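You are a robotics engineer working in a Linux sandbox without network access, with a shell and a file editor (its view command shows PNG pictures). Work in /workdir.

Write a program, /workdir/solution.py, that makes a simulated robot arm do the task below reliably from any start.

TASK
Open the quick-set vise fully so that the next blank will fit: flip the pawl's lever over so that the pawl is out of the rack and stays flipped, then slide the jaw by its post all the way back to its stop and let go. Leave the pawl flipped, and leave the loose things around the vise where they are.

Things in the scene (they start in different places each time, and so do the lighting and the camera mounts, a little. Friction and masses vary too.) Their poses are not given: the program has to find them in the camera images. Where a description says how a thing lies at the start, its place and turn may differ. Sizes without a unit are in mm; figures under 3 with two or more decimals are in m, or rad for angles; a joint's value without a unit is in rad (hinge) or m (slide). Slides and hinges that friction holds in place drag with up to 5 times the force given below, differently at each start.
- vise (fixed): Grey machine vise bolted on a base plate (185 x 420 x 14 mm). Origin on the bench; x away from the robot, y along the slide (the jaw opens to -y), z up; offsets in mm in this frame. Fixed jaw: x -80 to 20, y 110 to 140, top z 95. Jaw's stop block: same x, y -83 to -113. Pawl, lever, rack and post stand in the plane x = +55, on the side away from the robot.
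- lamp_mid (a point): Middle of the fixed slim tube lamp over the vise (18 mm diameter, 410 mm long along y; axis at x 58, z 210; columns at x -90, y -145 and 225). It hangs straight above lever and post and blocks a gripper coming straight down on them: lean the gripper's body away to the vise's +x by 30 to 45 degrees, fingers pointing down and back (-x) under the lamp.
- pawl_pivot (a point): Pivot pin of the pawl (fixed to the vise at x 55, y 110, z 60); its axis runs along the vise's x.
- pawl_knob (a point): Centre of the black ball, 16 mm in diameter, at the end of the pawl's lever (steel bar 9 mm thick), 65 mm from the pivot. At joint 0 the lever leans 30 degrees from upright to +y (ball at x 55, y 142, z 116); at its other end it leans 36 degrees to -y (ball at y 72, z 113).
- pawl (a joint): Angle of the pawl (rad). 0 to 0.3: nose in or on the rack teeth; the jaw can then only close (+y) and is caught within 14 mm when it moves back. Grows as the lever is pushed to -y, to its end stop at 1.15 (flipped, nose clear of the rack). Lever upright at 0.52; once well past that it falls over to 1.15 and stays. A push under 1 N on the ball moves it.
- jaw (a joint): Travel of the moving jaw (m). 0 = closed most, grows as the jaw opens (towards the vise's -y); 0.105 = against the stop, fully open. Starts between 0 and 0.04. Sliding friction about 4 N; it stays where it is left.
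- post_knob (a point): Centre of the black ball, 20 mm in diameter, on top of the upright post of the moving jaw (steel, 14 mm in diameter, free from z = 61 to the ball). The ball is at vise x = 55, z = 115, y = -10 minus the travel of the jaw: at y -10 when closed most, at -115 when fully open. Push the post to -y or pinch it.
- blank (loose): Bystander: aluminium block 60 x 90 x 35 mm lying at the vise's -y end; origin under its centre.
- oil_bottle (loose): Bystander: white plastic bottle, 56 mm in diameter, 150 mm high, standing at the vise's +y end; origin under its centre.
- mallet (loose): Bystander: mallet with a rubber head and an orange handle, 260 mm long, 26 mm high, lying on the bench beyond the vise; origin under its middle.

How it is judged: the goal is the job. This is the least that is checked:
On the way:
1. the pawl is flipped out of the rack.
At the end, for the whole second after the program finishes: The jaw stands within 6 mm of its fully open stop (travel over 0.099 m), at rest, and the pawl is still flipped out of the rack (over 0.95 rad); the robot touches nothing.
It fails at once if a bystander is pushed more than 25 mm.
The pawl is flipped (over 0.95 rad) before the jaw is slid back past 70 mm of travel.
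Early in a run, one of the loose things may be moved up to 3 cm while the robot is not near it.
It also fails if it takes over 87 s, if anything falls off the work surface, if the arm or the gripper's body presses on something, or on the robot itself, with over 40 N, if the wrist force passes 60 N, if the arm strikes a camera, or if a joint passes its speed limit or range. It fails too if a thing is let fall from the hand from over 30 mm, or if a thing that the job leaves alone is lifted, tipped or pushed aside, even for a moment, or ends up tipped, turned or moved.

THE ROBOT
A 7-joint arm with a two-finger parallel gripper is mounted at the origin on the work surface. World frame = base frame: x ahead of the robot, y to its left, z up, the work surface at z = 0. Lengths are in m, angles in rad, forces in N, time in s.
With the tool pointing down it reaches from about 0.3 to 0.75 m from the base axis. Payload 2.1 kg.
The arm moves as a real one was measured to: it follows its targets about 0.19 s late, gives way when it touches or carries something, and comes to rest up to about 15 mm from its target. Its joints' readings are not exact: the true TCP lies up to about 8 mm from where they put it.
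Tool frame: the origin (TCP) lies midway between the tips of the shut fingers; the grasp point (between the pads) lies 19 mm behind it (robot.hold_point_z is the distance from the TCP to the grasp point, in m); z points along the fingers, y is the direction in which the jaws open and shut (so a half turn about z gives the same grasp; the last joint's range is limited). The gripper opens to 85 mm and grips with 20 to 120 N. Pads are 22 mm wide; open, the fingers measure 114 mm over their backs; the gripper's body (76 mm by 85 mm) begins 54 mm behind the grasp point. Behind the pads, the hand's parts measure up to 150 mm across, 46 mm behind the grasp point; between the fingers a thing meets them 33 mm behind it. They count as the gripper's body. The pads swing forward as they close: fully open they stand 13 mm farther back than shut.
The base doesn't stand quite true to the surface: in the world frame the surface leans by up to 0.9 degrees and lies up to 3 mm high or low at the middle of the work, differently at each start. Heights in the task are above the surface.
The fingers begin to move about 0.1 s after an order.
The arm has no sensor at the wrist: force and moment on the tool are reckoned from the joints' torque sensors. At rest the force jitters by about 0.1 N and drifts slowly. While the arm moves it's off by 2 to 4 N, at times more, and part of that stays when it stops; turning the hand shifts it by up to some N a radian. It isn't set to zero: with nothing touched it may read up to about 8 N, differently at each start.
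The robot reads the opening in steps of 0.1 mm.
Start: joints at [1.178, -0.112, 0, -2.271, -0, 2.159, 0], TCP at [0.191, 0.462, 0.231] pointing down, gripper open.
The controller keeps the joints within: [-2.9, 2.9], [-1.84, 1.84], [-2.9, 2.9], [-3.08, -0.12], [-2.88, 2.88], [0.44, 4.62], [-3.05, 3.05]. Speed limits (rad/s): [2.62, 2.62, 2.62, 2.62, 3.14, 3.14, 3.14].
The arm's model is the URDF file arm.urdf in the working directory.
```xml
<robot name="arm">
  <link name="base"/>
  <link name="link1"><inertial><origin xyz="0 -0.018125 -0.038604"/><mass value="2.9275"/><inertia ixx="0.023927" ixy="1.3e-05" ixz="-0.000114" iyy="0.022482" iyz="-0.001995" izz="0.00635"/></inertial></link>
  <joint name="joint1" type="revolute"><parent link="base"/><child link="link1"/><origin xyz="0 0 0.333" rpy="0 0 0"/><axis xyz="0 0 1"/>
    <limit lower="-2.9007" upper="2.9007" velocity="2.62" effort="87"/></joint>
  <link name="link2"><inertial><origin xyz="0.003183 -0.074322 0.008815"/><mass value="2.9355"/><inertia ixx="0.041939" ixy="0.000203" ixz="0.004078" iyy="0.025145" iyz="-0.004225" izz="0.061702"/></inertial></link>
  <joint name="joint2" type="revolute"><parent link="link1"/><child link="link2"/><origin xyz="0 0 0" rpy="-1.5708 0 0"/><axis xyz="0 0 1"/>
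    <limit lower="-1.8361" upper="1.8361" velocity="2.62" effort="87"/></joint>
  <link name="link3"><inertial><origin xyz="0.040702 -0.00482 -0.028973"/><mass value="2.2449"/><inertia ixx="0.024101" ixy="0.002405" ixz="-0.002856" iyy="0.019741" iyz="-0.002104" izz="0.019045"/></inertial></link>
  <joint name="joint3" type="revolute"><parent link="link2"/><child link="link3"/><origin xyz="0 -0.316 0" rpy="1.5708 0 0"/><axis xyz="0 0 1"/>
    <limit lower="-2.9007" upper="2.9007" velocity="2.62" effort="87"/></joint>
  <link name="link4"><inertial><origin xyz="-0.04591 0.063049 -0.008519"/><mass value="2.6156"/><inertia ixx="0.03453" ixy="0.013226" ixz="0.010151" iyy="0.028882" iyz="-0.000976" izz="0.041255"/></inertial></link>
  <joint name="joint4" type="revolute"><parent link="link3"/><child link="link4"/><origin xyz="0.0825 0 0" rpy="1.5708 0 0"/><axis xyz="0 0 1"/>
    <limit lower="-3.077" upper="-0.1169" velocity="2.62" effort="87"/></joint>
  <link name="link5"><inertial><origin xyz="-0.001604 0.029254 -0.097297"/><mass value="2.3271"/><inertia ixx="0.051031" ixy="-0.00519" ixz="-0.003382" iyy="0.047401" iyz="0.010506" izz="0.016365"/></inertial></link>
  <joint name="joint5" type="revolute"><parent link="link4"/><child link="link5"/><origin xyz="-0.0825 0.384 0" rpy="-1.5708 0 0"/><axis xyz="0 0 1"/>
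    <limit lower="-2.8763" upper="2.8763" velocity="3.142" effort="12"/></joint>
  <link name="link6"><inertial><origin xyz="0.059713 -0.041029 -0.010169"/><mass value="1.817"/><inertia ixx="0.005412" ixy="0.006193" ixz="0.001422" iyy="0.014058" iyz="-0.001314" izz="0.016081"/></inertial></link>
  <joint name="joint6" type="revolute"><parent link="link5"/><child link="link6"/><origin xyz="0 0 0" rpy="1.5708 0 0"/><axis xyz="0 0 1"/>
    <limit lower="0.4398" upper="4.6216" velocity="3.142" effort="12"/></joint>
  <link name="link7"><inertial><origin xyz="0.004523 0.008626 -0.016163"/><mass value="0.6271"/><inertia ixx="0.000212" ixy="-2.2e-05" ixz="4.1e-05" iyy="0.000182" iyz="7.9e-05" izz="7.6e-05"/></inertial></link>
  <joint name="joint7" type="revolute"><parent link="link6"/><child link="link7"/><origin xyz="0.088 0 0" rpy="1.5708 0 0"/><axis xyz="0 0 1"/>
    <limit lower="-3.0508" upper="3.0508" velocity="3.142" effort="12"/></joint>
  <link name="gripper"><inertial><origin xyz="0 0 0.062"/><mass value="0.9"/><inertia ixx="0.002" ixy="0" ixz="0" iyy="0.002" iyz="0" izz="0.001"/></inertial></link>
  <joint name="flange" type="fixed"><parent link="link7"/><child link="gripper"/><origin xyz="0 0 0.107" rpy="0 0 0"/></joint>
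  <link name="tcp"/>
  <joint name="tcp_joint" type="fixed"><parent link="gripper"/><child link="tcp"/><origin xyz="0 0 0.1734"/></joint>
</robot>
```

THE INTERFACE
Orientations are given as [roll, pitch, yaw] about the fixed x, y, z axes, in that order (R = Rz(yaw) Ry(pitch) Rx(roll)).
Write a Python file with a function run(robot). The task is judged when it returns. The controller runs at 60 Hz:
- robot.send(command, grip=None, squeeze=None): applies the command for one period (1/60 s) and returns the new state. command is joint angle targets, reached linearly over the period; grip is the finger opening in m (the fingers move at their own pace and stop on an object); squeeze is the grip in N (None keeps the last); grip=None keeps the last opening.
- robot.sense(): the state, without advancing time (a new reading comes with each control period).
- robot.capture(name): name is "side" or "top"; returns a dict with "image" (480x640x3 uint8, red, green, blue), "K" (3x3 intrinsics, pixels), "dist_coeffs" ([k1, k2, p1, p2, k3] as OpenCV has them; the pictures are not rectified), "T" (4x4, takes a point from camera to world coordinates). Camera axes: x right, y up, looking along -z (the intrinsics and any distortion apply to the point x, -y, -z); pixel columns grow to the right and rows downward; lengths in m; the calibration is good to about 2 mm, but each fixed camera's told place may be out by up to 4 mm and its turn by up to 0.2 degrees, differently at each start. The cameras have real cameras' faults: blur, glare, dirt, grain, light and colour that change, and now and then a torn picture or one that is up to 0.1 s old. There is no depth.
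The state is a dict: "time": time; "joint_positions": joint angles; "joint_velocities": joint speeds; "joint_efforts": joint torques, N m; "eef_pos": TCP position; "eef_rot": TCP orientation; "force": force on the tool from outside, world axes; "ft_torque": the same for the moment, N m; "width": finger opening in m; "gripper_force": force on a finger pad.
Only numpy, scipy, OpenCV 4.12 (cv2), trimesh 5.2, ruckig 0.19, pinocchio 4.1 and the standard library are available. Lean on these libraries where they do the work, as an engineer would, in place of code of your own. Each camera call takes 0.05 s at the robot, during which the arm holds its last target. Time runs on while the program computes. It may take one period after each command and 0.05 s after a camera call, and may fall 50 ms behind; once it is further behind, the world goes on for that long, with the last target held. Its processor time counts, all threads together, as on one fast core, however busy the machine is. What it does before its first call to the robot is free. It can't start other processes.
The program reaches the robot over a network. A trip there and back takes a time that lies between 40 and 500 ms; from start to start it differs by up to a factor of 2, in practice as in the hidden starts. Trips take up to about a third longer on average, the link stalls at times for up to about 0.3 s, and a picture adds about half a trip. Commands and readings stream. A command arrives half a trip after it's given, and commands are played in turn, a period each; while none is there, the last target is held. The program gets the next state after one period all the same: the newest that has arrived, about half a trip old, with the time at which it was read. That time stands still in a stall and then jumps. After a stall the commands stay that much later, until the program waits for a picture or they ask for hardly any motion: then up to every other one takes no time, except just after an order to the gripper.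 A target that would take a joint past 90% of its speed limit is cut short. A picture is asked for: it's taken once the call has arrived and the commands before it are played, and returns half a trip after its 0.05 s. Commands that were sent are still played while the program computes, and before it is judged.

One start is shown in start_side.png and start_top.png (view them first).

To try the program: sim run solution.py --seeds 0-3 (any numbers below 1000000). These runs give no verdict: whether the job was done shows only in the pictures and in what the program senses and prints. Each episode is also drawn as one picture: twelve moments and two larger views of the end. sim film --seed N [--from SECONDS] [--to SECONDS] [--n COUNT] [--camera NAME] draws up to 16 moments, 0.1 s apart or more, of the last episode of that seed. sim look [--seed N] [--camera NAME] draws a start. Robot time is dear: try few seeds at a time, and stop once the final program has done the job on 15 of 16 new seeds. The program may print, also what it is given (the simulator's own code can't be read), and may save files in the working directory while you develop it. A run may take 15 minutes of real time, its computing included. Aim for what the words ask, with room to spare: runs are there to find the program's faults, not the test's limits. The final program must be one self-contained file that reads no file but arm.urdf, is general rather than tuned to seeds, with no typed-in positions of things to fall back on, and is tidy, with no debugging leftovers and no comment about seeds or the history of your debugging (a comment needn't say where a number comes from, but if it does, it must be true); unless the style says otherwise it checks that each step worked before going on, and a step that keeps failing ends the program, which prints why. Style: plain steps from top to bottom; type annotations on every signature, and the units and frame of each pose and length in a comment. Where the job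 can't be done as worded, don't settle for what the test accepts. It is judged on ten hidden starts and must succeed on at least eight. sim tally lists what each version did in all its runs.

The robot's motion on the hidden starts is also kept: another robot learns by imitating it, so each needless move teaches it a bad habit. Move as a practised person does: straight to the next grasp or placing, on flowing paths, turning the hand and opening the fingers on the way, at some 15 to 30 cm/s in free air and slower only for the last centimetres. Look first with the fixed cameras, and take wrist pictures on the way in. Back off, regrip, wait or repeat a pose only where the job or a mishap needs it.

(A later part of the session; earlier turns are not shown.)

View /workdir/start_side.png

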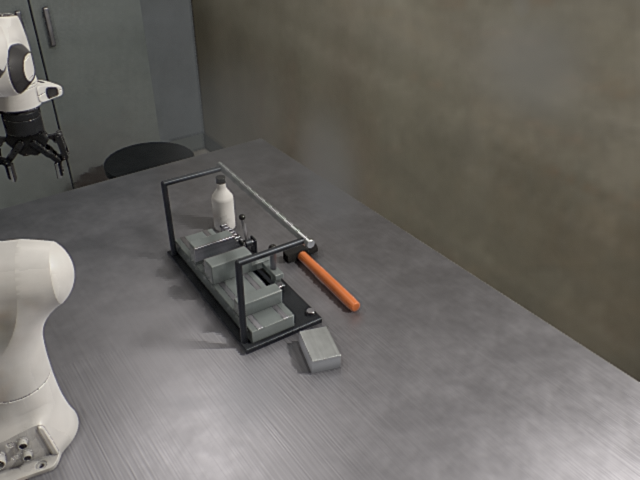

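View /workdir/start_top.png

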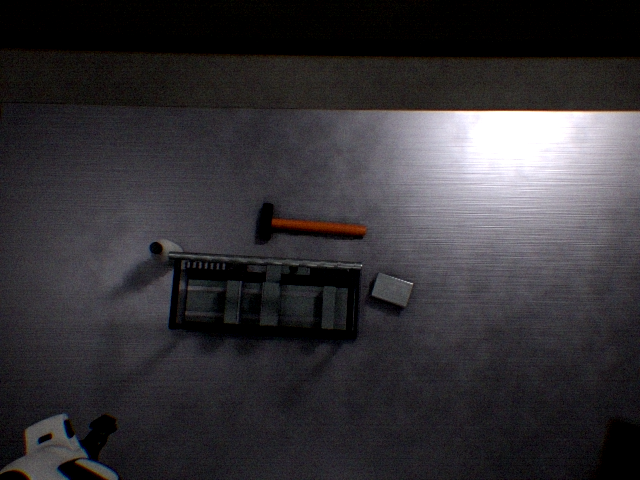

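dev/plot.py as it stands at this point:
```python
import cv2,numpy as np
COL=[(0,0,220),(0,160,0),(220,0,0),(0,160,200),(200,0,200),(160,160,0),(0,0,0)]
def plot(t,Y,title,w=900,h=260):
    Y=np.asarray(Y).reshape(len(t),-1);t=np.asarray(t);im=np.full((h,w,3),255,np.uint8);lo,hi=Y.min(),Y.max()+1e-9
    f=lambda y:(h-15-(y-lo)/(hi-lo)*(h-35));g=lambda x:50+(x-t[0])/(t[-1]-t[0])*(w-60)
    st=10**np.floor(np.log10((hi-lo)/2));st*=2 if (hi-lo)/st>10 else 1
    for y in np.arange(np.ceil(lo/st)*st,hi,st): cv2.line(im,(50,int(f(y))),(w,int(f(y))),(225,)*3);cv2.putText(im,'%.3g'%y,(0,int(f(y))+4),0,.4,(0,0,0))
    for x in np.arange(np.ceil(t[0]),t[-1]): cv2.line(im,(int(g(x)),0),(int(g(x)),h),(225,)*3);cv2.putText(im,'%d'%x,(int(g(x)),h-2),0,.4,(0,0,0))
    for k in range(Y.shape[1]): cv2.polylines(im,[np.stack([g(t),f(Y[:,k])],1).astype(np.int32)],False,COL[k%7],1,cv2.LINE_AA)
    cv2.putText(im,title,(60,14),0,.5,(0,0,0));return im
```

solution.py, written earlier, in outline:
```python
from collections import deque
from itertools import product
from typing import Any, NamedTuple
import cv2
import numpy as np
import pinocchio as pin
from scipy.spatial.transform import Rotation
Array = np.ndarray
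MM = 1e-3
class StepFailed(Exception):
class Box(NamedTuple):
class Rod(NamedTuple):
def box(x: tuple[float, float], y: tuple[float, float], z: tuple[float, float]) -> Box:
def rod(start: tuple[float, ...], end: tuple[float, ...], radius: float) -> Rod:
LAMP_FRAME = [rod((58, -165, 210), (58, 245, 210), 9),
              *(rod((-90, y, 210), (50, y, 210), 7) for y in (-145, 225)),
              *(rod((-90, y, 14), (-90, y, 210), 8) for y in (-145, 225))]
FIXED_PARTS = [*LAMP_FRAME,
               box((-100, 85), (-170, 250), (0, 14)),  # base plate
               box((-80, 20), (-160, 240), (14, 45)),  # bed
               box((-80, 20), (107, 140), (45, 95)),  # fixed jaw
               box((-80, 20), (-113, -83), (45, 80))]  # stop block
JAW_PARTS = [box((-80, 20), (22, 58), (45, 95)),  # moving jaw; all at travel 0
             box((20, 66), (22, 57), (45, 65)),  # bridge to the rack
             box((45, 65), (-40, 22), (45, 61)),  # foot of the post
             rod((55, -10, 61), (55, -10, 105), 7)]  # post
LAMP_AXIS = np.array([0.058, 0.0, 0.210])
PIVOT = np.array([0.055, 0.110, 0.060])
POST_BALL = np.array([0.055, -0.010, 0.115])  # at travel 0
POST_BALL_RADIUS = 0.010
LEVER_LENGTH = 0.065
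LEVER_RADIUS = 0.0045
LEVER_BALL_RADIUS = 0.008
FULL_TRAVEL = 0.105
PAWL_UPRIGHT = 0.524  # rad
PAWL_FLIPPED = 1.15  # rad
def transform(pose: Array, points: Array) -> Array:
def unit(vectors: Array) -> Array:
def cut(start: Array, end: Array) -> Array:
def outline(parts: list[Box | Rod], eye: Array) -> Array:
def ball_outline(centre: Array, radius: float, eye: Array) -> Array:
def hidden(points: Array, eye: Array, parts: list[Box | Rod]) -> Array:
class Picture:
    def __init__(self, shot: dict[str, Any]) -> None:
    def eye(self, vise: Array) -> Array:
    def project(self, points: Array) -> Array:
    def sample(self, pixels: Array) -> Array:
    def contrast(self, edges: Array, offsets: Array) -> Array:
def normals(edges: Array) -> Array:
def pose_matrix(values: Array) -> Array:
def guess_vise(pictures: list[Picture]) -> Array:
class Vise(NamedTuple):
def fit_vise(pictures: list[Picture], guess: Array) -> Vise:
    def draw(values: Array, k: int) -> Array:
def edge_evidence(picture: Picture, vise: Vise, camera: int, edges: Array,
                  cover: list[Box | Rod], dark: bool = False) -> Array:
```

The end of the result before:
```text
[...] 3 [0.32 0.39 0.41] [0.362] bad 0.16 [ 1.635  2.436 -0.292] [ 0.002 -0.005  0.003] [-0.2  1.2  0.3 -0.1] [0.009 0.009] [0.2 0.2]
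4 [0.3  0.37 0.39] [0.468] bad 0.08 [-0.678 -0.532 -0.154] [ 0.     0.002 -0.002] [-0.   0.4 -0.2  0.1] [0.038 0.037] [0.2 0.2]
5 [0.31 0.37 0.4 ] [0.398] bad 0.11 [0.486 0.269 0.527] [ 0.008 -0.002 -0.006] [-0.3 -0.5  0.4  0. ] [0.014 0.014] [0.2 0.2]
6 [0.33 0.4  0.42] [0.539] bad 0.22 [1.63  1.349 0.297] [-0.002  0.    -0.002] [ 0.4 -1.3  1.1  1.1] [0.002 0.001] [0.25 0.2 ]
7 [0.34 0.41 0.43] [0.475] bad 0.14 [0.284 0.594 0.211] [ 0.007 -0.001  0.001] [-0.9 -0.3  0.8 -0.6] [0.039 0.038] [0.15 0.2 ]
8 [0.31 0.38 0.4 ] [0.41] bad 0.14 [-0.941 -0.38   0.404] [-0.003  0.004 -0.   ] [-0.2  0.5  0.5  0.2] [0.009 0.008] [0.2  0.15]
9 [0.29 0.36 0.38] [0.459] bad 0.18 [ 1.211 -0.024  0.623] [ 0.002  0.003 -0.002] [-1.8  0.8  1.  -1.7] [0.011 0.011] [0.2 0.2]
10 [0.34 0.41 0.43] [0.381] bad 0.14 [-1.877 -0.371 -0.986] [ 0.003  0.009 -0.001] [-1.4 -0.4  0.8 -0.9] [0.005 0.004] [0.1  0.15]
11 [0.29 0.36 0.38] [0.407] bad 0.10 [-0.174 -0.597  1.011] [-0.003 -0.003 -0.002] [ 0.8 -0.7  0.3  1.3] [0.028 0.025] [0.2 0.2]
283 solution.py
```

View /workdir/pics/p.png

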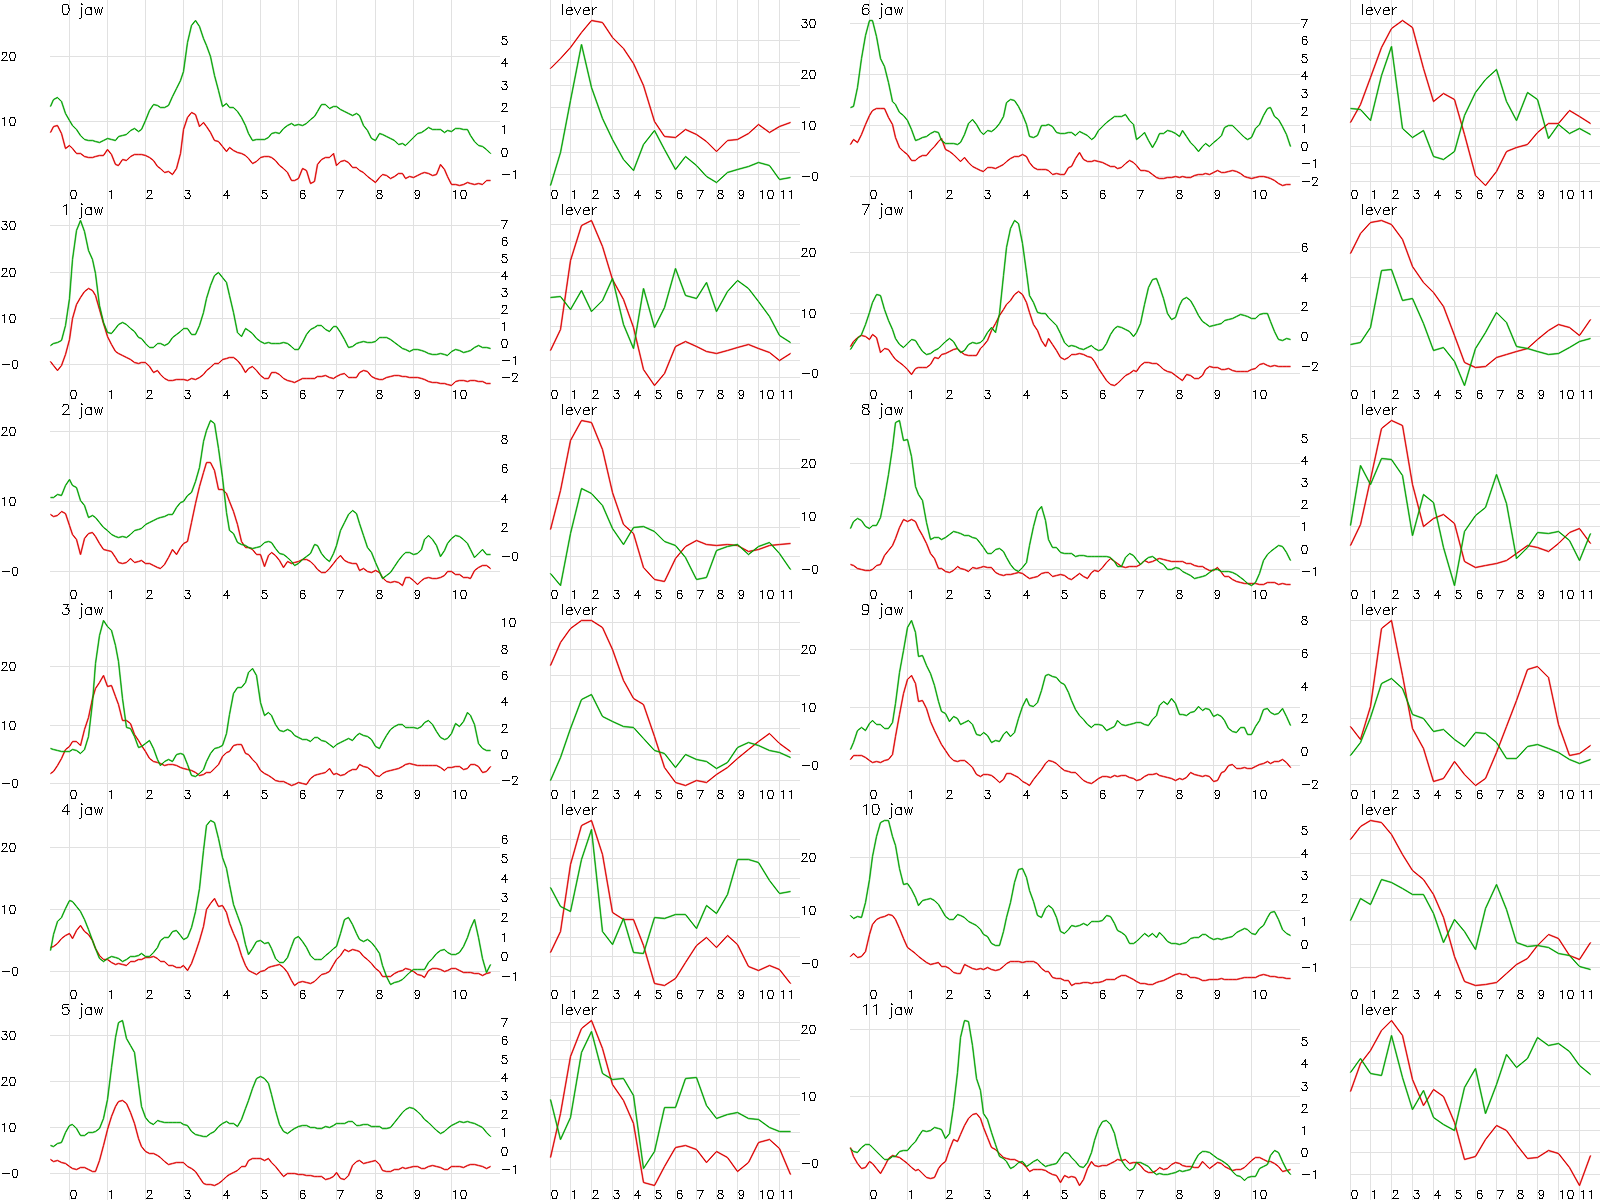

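```bash
cd /workdir; cat >> solution.py <<'E'


class Scene(NamedTuple):
    vise: Vise
    side: Picture  # as the vise was found
    pawl: float  # rad
    travel: float  # m


def survey(robot: Any) -> Scene:
    """Find the vise, its lever and its jaw with the fixed cameras."""
    for _ in range(ATTEMPTS):
        pictures = [Picture(robot.capture(name)) for name in ("side", "top")]
        vise = fit_vise(pictures, guess_vise(pictures))
        if vise.match > 0.25:
            break
    else:
        raise StepFailed(f"the vise was not found: {vise.match:.0%} of its edges match")
    travels, angles = np.arange(0, 0.042, MM), np.arange(0, 0.31, 0.025)
    jaw = sum(jaw_evidence(p, vise, k, travels, []) for k, p in enumerate(pictures))
    lever = [sum(lever_evidence(p, vise, k, angle, []) for k, p in enumerate(pictures))
             for angle in angles]
    return Scene(vise, pictures[0], angles[np.argmax(lever)], travels[np.argmax(jaw)])


def lever_change(scene: Scene, side: Picture, hand: list[Rod]) -> float:
    """Evidence that the lever has left its first place and now lies flipped; about 0 if not."""
    now, before = (lever_evidence(p, scene.vise, 0, PAWL_FLIPPED, hand)
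                   - lever_evidence(p, scene.vise, 0, scene.pawl, hand) for p in (side, scene.side))
    return now - before


def jaw_travel(scene: Scene, side: Picture, hand: list[Rod]) -> float:
    """The jaw's travel (m) in a new side picture."""
    travels = np.arange(0, FULL_TRAVEL + 0.004, MM)
    now, before = (jaw_evidence(p, scene.vise, 0, travels, hand) for p in (side, scene.side))
    background = np.where(np.abs(travels - scene.travel) > 0.012, before, np.median(before))
    return float(travels[np.argmax(now - background)])


# ---------------------------------------------------------------- the arm

PERIOD = 1 / 60
DOWN = np.diag([1.0, -1.0, -1.0])  # the tool pointing down, fingers opening along y
# The arm acts as joint springs plus a spring at the flange, with friction in its joints.
JOINT_STIFFNESS = np.diag([40, 30, 50, 25, 35, 25, 10])  # N m/rad
JOINT_DAMPING = np.diag([4, 6, 5, 5, 3, 2, 1])  # N m s/rad
FLANGE_STIFFNESS = np.diag([400, 400, 400, 10, 10, 10])  # N/m, N m/rad
FLANGE_DAMPING = np.diag([37, 37, 37, 2, 2, 2])  # N s/m, N m s/rad
JOINT_FRICTION = np.array([0.75, 1.2, 0.85, 1.25, 0.9, 0.8, 0.3])  # N m
SMOOTHING = np.hanning(26) / np.hanning(26).sum()  # rounds the path's corners over 0.4 s
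TURN_SPEED = 0.7  # rad/s
BUMP_FORCE = 20.0  # N; more than this on a free move is a collision


class Arm:
    """Streams smooth hand motions, leading the targets by what the soft arm would lag.

    A goal is 7 numbers in the vise frame: the TCP (m), the hand's turn away from DOWN
    (rotation vector, rad) and the force with which it pushes to -y (N).
    """

    def __init__(self, robot: Any, vise: Array) -> None:
        self.robot, self.vise = robot, vise  # vise to world, m
        self.model = pin.buildModelFromUrdf("arm.urdf")
        self.data = self.model.createData()
        self.tcp, self.flange = self.model.getFrameId("tcp"), self.model.getFrameId("gripper")
        self.state = robot.sense()
        self.idle_force = np.array(self.state["force"])  # N, world frame
        self.joints = np.array(self.state["joint_positions"])
        self.speeds, self.torque = np.zeros(7), np.zeros(7)
        hand = self.hand()
        start = np.concatenate([hand[:3, 3], pin.log3(hand[:3, :3] @ DOWN), [0.0]])
        self.goals = deque([start] * len(SMOOTHING), maxlen=len(SMOOTHING))

    def hand(self) -> Array:
        """The measured tool pose (tool to vise, m)."""
        pin.framesForwardKinematics(self.model, self.data, np.array(self.state["joint_positions"]))
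        return np.linalg.inv(self.vise) @ self.data.oMf[self.tcp].homogeneous

    def force(self) -> Array:
        """The force on the hand (N, vise frame)."""
        return (self.state["force"] - self.idle_force) @ self.vise[:3, :3]

    def jacobian(self, joints: Array, frame: int) -> Array:
        return pin.computeFrameJacobian(self.model, self.data, joints, frame,
                                        pin.LOCAL_WORLD_ALIGNED)

    def stiffness(self) -> Array:
        """Joint stiffness matrix at the present target (N m/rad)."""
        flange = self.jacobian(self.joints, self.flange)
        return JOINT_STIFFNESS + flange.T @ FLANGE_STIFFNESS @ flange

    def push_torque(self) -> Array:
        """Joint torques (N m) for 1 N at the TCP to the vise's -y."""
        return -self.vise[:3, 1] @ self.jacobian(self.joints, self.tcp)[:3]

    def give(self) -> float:
        """How far the TCP gives way along the slide (m/N)."""
        torque = self.push_torque()
        return float(torque @ np.linalg.solve(self.stiffness(), torque))

    def solve(self, goal: Array) -> Array:
        """Joint angles (rad) for a goal close to the last one."""
        position = transform(self.vise, goal[:3])
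        rotation = self.vise[:3, :3] @ pin.exp3(goal[3:6]) @ DOWN
        joints = self.joints
        for _ in range(3):
            pin.framesForwardKinematics(self.model, self.data, joints)
            now = self.data.oMf[self.tcp]
            miss = np.concatenate([position - now.translation, pin.log3(rotation @ now.rotation.T)])
            slopes = self.jacobian(joints, self.tcp)
            joints = joints + slopes.T @ np.linalg.solve(slopes @ slopes.T + 1e-4 * np.eye(6), miss)
        return joints

    def step(self, goal: Array) -> None:
        """Move on for one period, fingers shut."""
        self.goals.append(goal)
        smooth = SMOOTHING @ np.array(self.goals)
        joints = self.solve(smooth)
        speeds = (joints - self.joints) / PERIOD
        flange = self.jacobian(joints, self.flange)
        torque = (pin.crba(self.model, self.data, joints) @ (speeds - self.speeds) / PERIOD
                  + (JOINT_DAMPING + flange.T @ FLANGE_DAMPING @ flange) @ speeds
                  + JOINT_FRICTION * np.tanh(speeds / 0.02)
                  + smooth[6] * self.push_torque())
        self.joints, self.speeds = joints, speeds
        self.torque += 0.35 * (torque - self.torque)
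        lead = np.linalg.solve(self.stiffness(), self.torque)
        self.state = self.robot.send(joints + lead, grip=0.0, squeeze=80.0)

    def glide(self, goal: Array, speed: float, limit: float = BUMP_FORCE) -> None:
        """Head for a goal at a speed (m/s), flowing on into the next move; limit: force (N)."""
        start = self.goals[-1]
        duration = max(np.linalg.norm(goal[:3] - start[:3]) / speed,
                       np.linalg.norm(goal[3:6] - start[3:6]) / TURN_SPEED,
                       abs(goal[6] - start[6]) / 60.0, PERIOD)
        for between in np.linspace(start, goal, round(duration / PERIOD) + 1)[1:]:
            self.step(between)
            if np.linalg.norm(self.force()) > limit:
                raise StepFailed(f"the hand ran into something with over {limit:.0f} N")

    def stop(self) -> None:
        """Let the last move run out."""
        for _ in range(len(SMOOTHING) + 2):
            self.step(self.goals[-1])

    def look(self) -> tuple[Picture, list[Rod]]:
        """A side picture, and the hand's rough shape (m, vise frame), which hides part of it."""
        picture = Picture(self.robot.capture("side"))
        self.state = self.robot.sense()
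        hand = self.hand()
        shape = [rod((0, 0, -8), (0, 0, -70), 17), rod((0, 0, -110), (0, 0, -330), 47),
                 *(rod((0, s * 15, -50), (0, s * 50, -90), 18) for s in (-1, 1))]  # tool frame
        return picture, [Rod(transform(hand, r.start), transform(hand, r.end), r.radius)
                         for r in shape]


# ---------------------------------------------------------------- where the hand goes

# Places of the shut fingers where they cross the plane of lever and post: m, vise frame.
FINGER_HALF = 0.014  # half their thickness
TOUCH_HEIGHT = 0.103
TOUCH_DEPTH = 0.011  # how far the tips reach through the plane
BEHIND_LEVER = 0.174  # y
LEVER_OVER = 0.106  # y; the lever is well past upright and falls the rest
BETWEEN = 0.032  # y; midway between the flipped lever and the post at travel 0
AT_STOP = POST_BALL[1] - FULL_TRAVEL + POST_BALL_RADIUS + FINGER_HALF  # y
WRIST_REACH = 0.705  # from the shoulder, the elbow still a little bent

FREE_SPEED, NEAR_SPEED, STROKE_SPEED, CREEP_SPEED = 0.28, 0.16, 0.10, 0.03  # m/s
JAM_FORCE = 34.0  # N; more than the slide's friction can be
ATTEMPTS = 3


class Lean(NamedTuple):
    """How the hand leans in under the lamp."""
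    tilt: float  # degrees; its body to the vise's +x
    sway: tuple[float, float, float]  # degrees; its body to +y at AT_STOP, LEVER_OVER, BEHIND_LEVER

    def goal(self, y: float, back: float = 0.0, upright: float = 0.0, push: float = 0.0) -> Array:
        """The goal with the fingers at y (m, vise frame), drawn back along them by back (m).

        upright: share of the tilt undone by swinging round the lamp, which keeps the gap to it.
        """
        sway = np.interp(y, (AT_STOP, LEVER_OVER, BEHIND_LEVER), self.sway)
        turn = Rotation.from_euler("xy", [-sway, self.tilt], degrees=True)
        tcp = np.array([PIVOT[0], y, TOUCH_HEIGHT]) + turn.apply([0, 0, back - TOUCH_DEPTH])
        swing = Rotation.from_euler("y", -upright * self.tilt, degrees=True)
        return np.concatenate([LAMP_AXIS + swing.apply(tcp - LAMP_AXIS),
                               (swing * turn).as_rotvec(), [push]])

    def clear(self, y: float) -> Array:
        """The goal just clear of lever and post at y (m, vise frame)."""
        return self.goal(y, back=0.042, upright=0.18)


def wrist_distance(vise: Array, goal: Array) -> float:
    """How far (m) from the shoulder the wrist must be for a goal; lengths from arm.urdf."""
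    up = vise[:3, :3] @ pin.exp3(goal[3:6])[:, 2]
    wrist = transform(vise, goal[:3]) + (0.1734 + 0.107) * up - [0, 0, 0.333]
    return float(np.hypot(wrist @ up, np.linalg.norm(np.cross(wrist, up)) - 0.088))


def choose_lean(vise: Array) -> Lean:
    """Lean out to +x as far as the arm reaches; too little lean would graze the lamp.

    Over a vise too far off for that, lean to -x, the hand between the lamp's two arms.
    """
    leans = [Lean(tilt, (post, 0.7 * lever, lever)) for tilt in (45, 42, 39, 36)
             for lever in (0, -10, -20) for post in (0, 8, -8, 15)]
    for lean in sorted(leans, key=lambda c: 0.25 * (abs(c.sway[0]) + abs(c.sway[2])) - c.tilt):
        places = (BEHIND_LEVER, LEVER_OVER, BETWEEN, AT_STOP - 0.01)
        if all(wrist_distance(vise, goal) < WRIST_REACH
               for y in places for goal in (lean.goal(y), lean.clear(y))):
            return lean
    return Lean(-40, (10, -5, -18))


# ---------------------------------------------------------------- the steps

def reach_in(arm: Arm, lean: Lean) -> None:
    """Swing over the lamp's frame and down past the lamp, towards the lever."""
    above = lean.goal(BEHIND_LEVER, back=0.16, upright=0.8)
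    above[0] = min(above[0], LAMP_AXIS[0] + 0.025)
    rise = 0.6 * arm.goals[-1] + 0.4 * above
    rise[2] = above[2] = LAMP_AXIS[2] + 0.065
    arm.glide(rise, FREE_SPEED)
    arm.glide(above, FREE_SPEED)
    arm.glide(lean.goal(BEHIND_LEVER, back=0.11, upright=0.65), 0.22)
    arm.glide(lean.goal(BEHIND_LEVER, back=0.07, upright=0.4), 0.2)


def flip_lever(arm: Arm, lean: Lean, scene: Scene) -> None:
    """Sweep the lever past upright, lift the fingers clear and see that it lies flipped."""
    for attempt in range(ATTEMPTS):
        extra = 0.006 * attempt  # m; deeper and farther after a miss
        arm.glide(lean.clear(BEHIND_LEVER), NEAR_SPEED)
        arm.glide(lean.goal(BEHIND_LEVER, back=-extra), 0.13)
        arm.glide(lean.goal(LEVER_OVER - extra, back=-extra), STROKE_SPEED)
        arm.glide(lean.clear(LEVER_OVER), NEAR_SPEED)
        arm.stop()
        change = lever_change(scene, *arm.look())
        print(f"lever change {change:.1f}")
        if change > 2.0:
            return
    raise StepFailed("the lever does not stay flipped")


def push_post(arm: Arm, lean: Lean, least: float) -> float:
    """Push to -y until the hand stalls at the stop with over least (N); returns that force."""
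    target = arm.goals[-1][1]  # m; runs ahead of the hand by what the arm gives way
    idle, load = arm.force()[1], 0.0
    mark_y, mark_load = np.inf, 0.0  # where the hand last made headway, and the force then
    while True:
        load += 0.15 * (arm.force()[1] - idle - load)
        hand_y = transform(arm.hand(), np.array([0, 0, -TOUCH_DEPTH]))[1]
        if hand_y < mark_y - 0.0015:
            mark_y, mark_load = hand_y, load
        if hand_y < AT_STOP + 0.016 and load > max(mark_load + 4.0, least):
            break
        if load > JAM_FORCE or hand_y < AT_STOP - 0.025:
            break
        y = target + arm.give() * load
        target -= PERIOD * np.clip(2.5 * (y - AT_STOP), CREEP_SPEED, STROKE_SPEED)
        arm.step(lean.goal(y, push=load))
    print(f"stalled {(hand_y - AT_STOP) / MM:.1f} mm from the stop, {load:.1f} N, mark {mark_load:.1f}")
    arm.glide(lean.goal(hand_y + 0.004), NEAR_SPEED, limit=np.inf)
    arm.glide(lean.clear(hand_y + 0.012), 0.12, limit=np.inf)
    arm.stop()
    return load


def open_jaw(arm: Arm, lean: Lean, scene: Scene) -> None:
    """Dip in behind the post, push it to the stop, let go and see that the jaw is there."""
    travel, least = scene.travel, 0.0
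    for _ in range(ATTEMPTS):
        arm.glide(lean.clear(BETWEEN - travel + 0.004), NEAR_SPEED)
        arm.glide(lean.goal(BETWEEN - travel), 0.13)
        least = push_post(arm, lean, least)
        picture, hand = arm.look()
        travel = jaw_travel(scene, picture, hand)
        print(f"jaw at {travel / MM:.0f} mm; lever change {lever_change(scene, picture, hand):.1f}")
        if travel > FULL_TRAVEL - 0.0045:
            return
    raise StepFailed(f"the jaw stays at {travel / MM:.0f} mm of travel")


def run(robot: Any) -> None:
    try:
        scene = survey(robot)
        lean = choose_lean(scene.vise.pose)
        print(lean, scene.vise.pose[:3, 3], scene.vise.match, scene.pawl, scene.travel)
        arm = Arm(robot, scene.vise.pose)
        reach_in(arm, lean)
        flip_lever(arm, lean, scene)
        open_jaw(arm, lean, scene)
        print("Done: the pawl is flipped and the jaw is at its stop.")
    except StepFailed as failure:
        print(f"Stopped: {failure}.")
E
cat > dev/offline.py <<'E'
"""Paths on the identified arm model, with a simple post contact; reports clearances."""
import sys,pickle;sys.path.insert(0,'.');sys.path.insert(0,'dev')
import solution as S;from solution import *
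from plot import plot
np.set_printoptions(precision=2,suppress=True,linewidth=200)
m=pin.buildModelFromUrdf('arm.urdf');d=m.createData();F=m.getFrameId('tcp');G=m.getFrameId('gripper')
fc=np.array([.8,1.22,.9,1.27,.92,.82,.3])
class Fake:
    def __init__(s,V,travel,fr,delay=25):
        s.q=np.array([1.178,-.112,0,-2.271,0,2.159,0]);s.v=np.zeros(7);s.V=V;s.travel=travel;s.fr=fr;s.log=[];s.f=np.zeros(3);s.out=deque([s.st()]*delay,maxlen=delay);s.cp=s.q
    def st(s): return dict(joint_positions=s.q.copy(),force=s.f.copy())
    def sense(s): return s.out[0]
    def send(s,c,grip=None,squeeze=None):
        q,v=s.q,s.v;dt=1/240
        J=pin.computeFrameJacobian(m,d,q,G,pin.LOCAL_WORLD_ALIGNED);M=pin.crba(m,d,q)+.1*np.eye(7);Jt=pin.computeFrameJacobian(m,d,q,F,pin.LOCAL_WORLD_ALIGNED)[:3]
        K=JOINT_STIFFNESS+J.T@np.diag([370]*3+[9]*3)@J;D=JOINT_DAMPING+J.T@FLANGE_DAMPING@J
        for i in range(4):
            pin.framesForwardKinematics(m,d,q);H=np.linalg.inv(s.V)@d.oMf[F].homogeneous;p=transform(H,np.array([0,0,-.011]));f=0
            if p[2]<.118 and p[1]<.05:
                f=max(0,(.014-s.travel-p[1])*8000)
                if f>s.fr and s.travel<.105: s.travel=min(.105,s.travel+(f-s.fr)/8000);f=s.fr
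            s.f=s.V[:3,1]*f;cc=s.cp+(c-s.cp)*(i+1)/4
            v=np.linalg.solve(M+dt*(D+np.diag(fc/(np.abs(v)+.002))),M@v+dt*(K@(cc-q)+Jt.T@s.f));q=q+dt*v
        s.q,s.v=q,v;s.log.append((q,v,(c-s.cp)*60,H,f,s.travel,SMOOTHING@np.array(s.arm.goals)));s.cp=c;s.out.append(s.st());return s.out[0]
def boxpts(hx,hy,s0,s1):
    return np.array([(x,y,-z) for x in np.linspace(-hx,hx,3) for y in np.linspace(-hy,hy,7) for z in np.linspace(s0,s1,max(2,int((s1-s0)/6)))])*MM
def cyl(r,s0,s1): return np.array([(r*np.cos(a),r*np.sin(a),-z) for a in np.arange(0,6.28,.26) for z in np.arange(s0,s1,8)])*MM
HAND=np.vstack([boxpts(11,14.5,0,37),boxpts(18,31,51,60),boxpts(18,46,65,73),boxpts(12,63,82,100),boxpts(38,42,73,150),cyl(46,150,340),np.array([(.06,.06,-.2),(.07,.05,-.2),(.05,.07,-.2)])])
def dist(P,part):
    if isinstance(part,Rod):
        a=part.end-part.start;t=np.clip((P-part.start)@a/(a@a+1e-12),0,1);return np.linalg.norm(P-part.start-t[...,None]*a,axis=-1)-part.radius
    return np.linalg.norm(np.maximum(0,np.maximum(part.low-P,P-part.high)),axis=-1)
def clearances(Hs,Q,V):
    P=np.array([transform(H,HAND) for H in Hs]);A=[]
    for q in Q:
        pin.forwardKinematics(m,d,q);o=d.oMi[6].homogeneous;e=d.oMi[4].translation
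        A.append(transform(np.linalg.inv(V),np.vstack([transform(o,np.array([(0,0,z) for z in(-.08,-.04,0,.03)])),np.linspace(e,o[:3,3],8)])))
    A=np.array(A);mn=lambda P,ps:min(dist(P,p).min() for p in ps)/MM
    return dict(lamp=mn(P,LAMP_FRAME[:1]),frame=mn(P,LAMP_FRAME[1:]),jaw=mn(P,FIXED_PARTS[5:]),brk=mn(P,[box((35,75),(98,122),(0,75))]),bottle=mn(P,[rod((x,285,0),(x,285,130),28) for x in(-60,0,60,110)]),arm=mn(A,LAMP_FRAME)-58)
def trial(V,travel=0.,fr=12):
    r=Fake(V,travel,fr);lean=choose_lean(V);arm=Arm(r,V);r.arm=arm;arm.look=lambda:(None,None)
    S.lever_change=lambda *a:9;S.jaw_travel=lambda *a:r.travel;S.print=lambda *a:None
    sc=Scene(None,None,.2,travel);reach_in(arm,lean);n0=len(r.log);flip_lever(arm,lean,sc);n1=len(r.log);open_jaw(arm,lean,sc)
    Q,Vv,Cv,H,f,tr,g=map(np.array,zip(*r.log));c=clearances(H[::3],Q[::3],V)
    ball=rod((55,72,113),(55,72,113),8);c['fball']=min(dist(transform(h,HAND),ball).min() for h in H[n1:])/MM
    err=(H[:,:3,3]-g[:,:3])[n0:]/MM
    print(V[:2,3],round(np.degrees(np.arctan2(V[1,0],V[0,0]))),lean.tilt,np.array(lean.sway),'T %.1f F %.0f tr %.0f'%(len(Q)/60,f.max(),tr[-1]/MM),{k:round(v) for k,v in c.items()},'v %.2f cv %.2f q4 %.2f q6 %.2f-%.2f'%(abs(Vv).max(),abs(Cv).max(),Q[:,3].max(),Q[:,5].min(),Q[:,5].max()),'xz err',abs(err).max(0)[[0,2]].round())
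    t=np.arange(len(Q))/60
    return np.vstack([plot(t,Q,'q',620),plot(t,Cv,'cmd speed',620),plot(t[n0:],H[n0:,:3,3]/MM,'tcp',620),plot(t[n0:],np.c_[err,f[n0:]],'err,f',620),plot(t[1:],np.linalg.norm(np.diff(H[:,:3,3],axis=0),axis=1)*60,'speed',620)])
if __name__=='__main__':
    P=pickle.load(open('data/poses.pkl','rb'));ims={}
    for i,p in enumerate([(0.62,0.08,0),(0.6,0.06,-.6),(0.6,-.16,.5),(0.6,0.06,.7),(.38,0,0),(.38,.08,-.6),(.38,-.18,.7),(.52,-.16,.7),(.52,.08,-.6)]): P[100+i]=np.array([p[0],p[1],0,0,0,p[2]])
    for s,p in P.items(): print(s,end=' ');ims[s]=trial(pose_matrix(p),0.,[20,4,12][s%3])
    cv2.imwrite('pics/p.png',np.hstack([ims[0],ims[1],ims[4]]))
E
OMP_NUM_THREADS=1 python dev/offline.py
```

View /workdir/pics/p.png

```text
0 [ 0.4  -0.16] -20 45 [0. 0. 0.] T 10.5 F 29 tr 105 {'lamp': 23, 'frame': 33, 'jaw': 19, 'brk': 12, 'bottle': 25, 'arm': 113, 'fball': 17} v 0.94 cv 1.04 q4 -1.39 q6 1.35-2.16 xz err [5. 3.]
1 [ 0.56 -0.01] 8 36 [ 15.  -7. -10.] T 9.4 F 14 tr 105 {'lamp': 11, 'frame': 30, 'jaw': 18, 'brk': 10, 'bottle': 44, 'arm': 78, 'fball': 18} v 0.96 cv 1.69 q4 -0.88 q6 1.29-2.16 xz err [4. 4.]
2 [ 0.45 -0.08] 4 45 [0. 0. 0.] T 9.7 F 21 tr 105 {'lamp': 24, 'frame': 35, 'jaw': 19, 'brk': 12, 'bottle': 25, 'arm': 110, 'fball': 18} v 0.94 cv 1.05 q4 -1.28 q6 1.36-2.16 xz err [5. 4.]
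3 [ 0.45 -0.01] -12 45 [0. 0. 0.] T 10.2 F 29 tr 105 {'lamp': 23, 'frame': 33, 'jaw': 19, 'brk': 12, 'bottle': 25, 'arm': 109, 'fball': 18} v 0.87 cv 1.29 q4 -1.16 q6 1.30-2.16 xz err [5. 3.]
4 [0.6  0.06] 4 -40 [ 10  -5 -18] T 9.2 F 12 tr 105 {'lamp': 12, 'frame': 8, 'jaw': 18, 'brk': 10, 'bottle': 56, 'arm': 53, 'fball': 16} v 7.78 cv 51.44 q4 -1.97 q6 2.16-3.59 xz err [14. 14.]
5 [ 0.55 -0.05] 5 36 [8. 0. 0.] T 9.7 F 20 tr 105 {'lamp': 11, 'frame': 24, 'jaw': 18, 'brk': 12, 'bottle': 29, 'arm': 98, 'fball': 19} v 0.90 cv 1.47 q4 -0.95 q6 1.34-2.16 xz err [4. 4.]
6 [ 0.53 -0.13] -27 36 [  0. -14. -20.] T 10.7 F 29 tr 105 {'lamp': 12, 'frame': 22, 'jaw': 17, 'brk': 9, 'bottle': 60, 'arm': 85, 'fball': 18} v 0.94 cv 1.27 q4 -0.96 q6 1.29-2.16 xz err [4. 4.]
7 [ 0.44 -0.05] -13 45 [0. 0. 0.] T 9.4 F 13 tr 105 {'lamp': 24, 'frame': 33, 'jaw': 19, 'brk': 12, 'bottle': 25, 'arm': 110, 'fball': 18} v 0.89 cv 1.21 q4 -1.24 q6 1.32-2.16 xz err [5. 3.]
8 [ 0.58 -0.03] -6 -40 [ 10  -5 -18] T 10.0 F 20 tr 105 {'lamp': 13, 'frame': 7, 'jaw': 17, 'brk': 11, 'bottle': 56, 'arm': 54, 'fball': 19} v 8.00 cv 38.22 q4 -2.05 q6 2.16-3.62 xz err [13. 14.]
9 [ 0.5  -0.01] 39 45 [0. 0. 0.] T 9.8 F 29 tr 105 {'lamp': 23, 'frame': 35, 'jaw': 19, 'brk': 13, 'bottle': 26, 'arm': 95, 'fball': 18} v 0.90 cv 1.56 q4 -0.97 q6 1.32-2.16 xz err [5. 4.]
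10 [0.48 0.  ] -12 45 [  0.  -7. -10.] T 9.4 F 13 tr 105 {'lamp': 24, 'frame': 34, 'jaw': 18, 'brk': 11, 'bottle': 42, 'arm': 98, 'fball': 19} v 0.92 cv 1.51 q4 -1.04 q6 1.27-2.16 xz err [5. 3.]
11 [ 0.58 -0.1 ] -19 -40 [ 10  -5 -18] T 10.3 F 19 tr 105 {'lamp': 13, 'frame': 8, 'jaw': 18, 'brk': 11, 'bottle': 56, 'arm': 52, 'fball': 11} v 4.97 cv 8.31 q4 -1.95 q6 2.16-3.55 xz err [ 7. 15.]
100 [0.62 0.08] 0 -40 [ 10  -5 -18] T 9.7 F 13 tr 105 {'lamp': 16, 'frame': 10, 'jaw': 19, 'brk': 11, 'bottle': 56, 'arm': 51, 'fball': 19} v 3.97 cv 6.23 q4 -1.75 q6 2.16-3.64 xz err [6. 8.]
101 [0.6  0.06] -34 -40 [ 10  -5 -18] T 10.7 F 20 tr 105 {'lamp': 21, 'frame': 8, 'jaw': 18, 'brk': 12, 'bottle': 55, 'arm': 40, 'fball': 18} v 1.07 cv 1.47 q4 -1.94 q6 2.16-3.25 xz err [ 4. 10.]
102 [ 0.6  -0.16] 29 -40 [ 10  -5 -18] T 10.4 F 29 tr 105 {'lamp': 20, 'frame': 6, 'jaw': 17, 'brk': 10, 'bottle': 55, 'arm': 59, 'fball': 17} v 1.61 cv 1.85 q4 -1.85 q6 1.91-2.53 xz err [17. 12.]
103 [0.6  0.06] 40 -40 [ 10  -5 -18] T 9.1 F 12 tr 105 {'lamp': 22, 'frame': 8, 'jaw': 18, 'brk': 10, 'bottle': 55, 'arm': 58, 'fball': 17} v 1.82 cv 1.80 q4 -1.97 q6 2.00-2.74 xz err [6. 4.]
104 [0.38 0.  ] 0 45 [0. 0. 0.] T 9.5 F 22 tr 105 {'lamp': 23, 'frame': 33, 'jaw': 19, 'brk': 12, 'bottle': 25, 'arm': 120, 'fball': 18} v 0.91 cv 1.01 q4 -1.66 q6 1.49-2.16 xz err [5. 3.]
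105 [0.38 0.08] -34 45 [0. 0. 0.] T 10.8 F 30 tr 105 {'lamp': 20, 'frame': 34, 'jaw': 19, 'brk': 12, 'bottle': 25, 'arm': 119, 'fball': 17} v 0.70 cv 1.11 q4 -1.51 q6 1.53-2.16 xz err [5. 7.]
106 [ 0.38 -0.18] 40 45 [0. 0. 0.] T 9.2 F 12 tr 105 {'lamp': 25, 'frame': 34, 'jaw': 19, 'brk': 13, 'bottle': 25, 'arm': 123, 'fball': 18} v 1.03 cv 1.23 q4 -1.81 q6 1.78-2.16 xz err [6. 3.]
107 [ 0.52 -0.16] 40 45 [8. 0. 0.] T 10.0 F 22 tr 105 {'lamp': 24, 'frame': 34, 'jaw': 19, 'brk': 12, 'bottle': 25, 'arm': 98, 'fball': 18} v 0.90 cv 1.34 q4 -1.17 q6 1.63-2.16 xz err [6. 4.]
108 [0.52 0.08] -34 45 [  0. -14. -20.] T 10.9 F 30 tr 105 {'lamp': 15, 'frame': 33, 'jaw': 17, 'brk': 10, 'bottle': 56, 'arm': 81, 'fball': 18} v 0.82 cv 0.89 q4 -1.09 q6 1.40-2.16 xz err [ 6. 10.]
```

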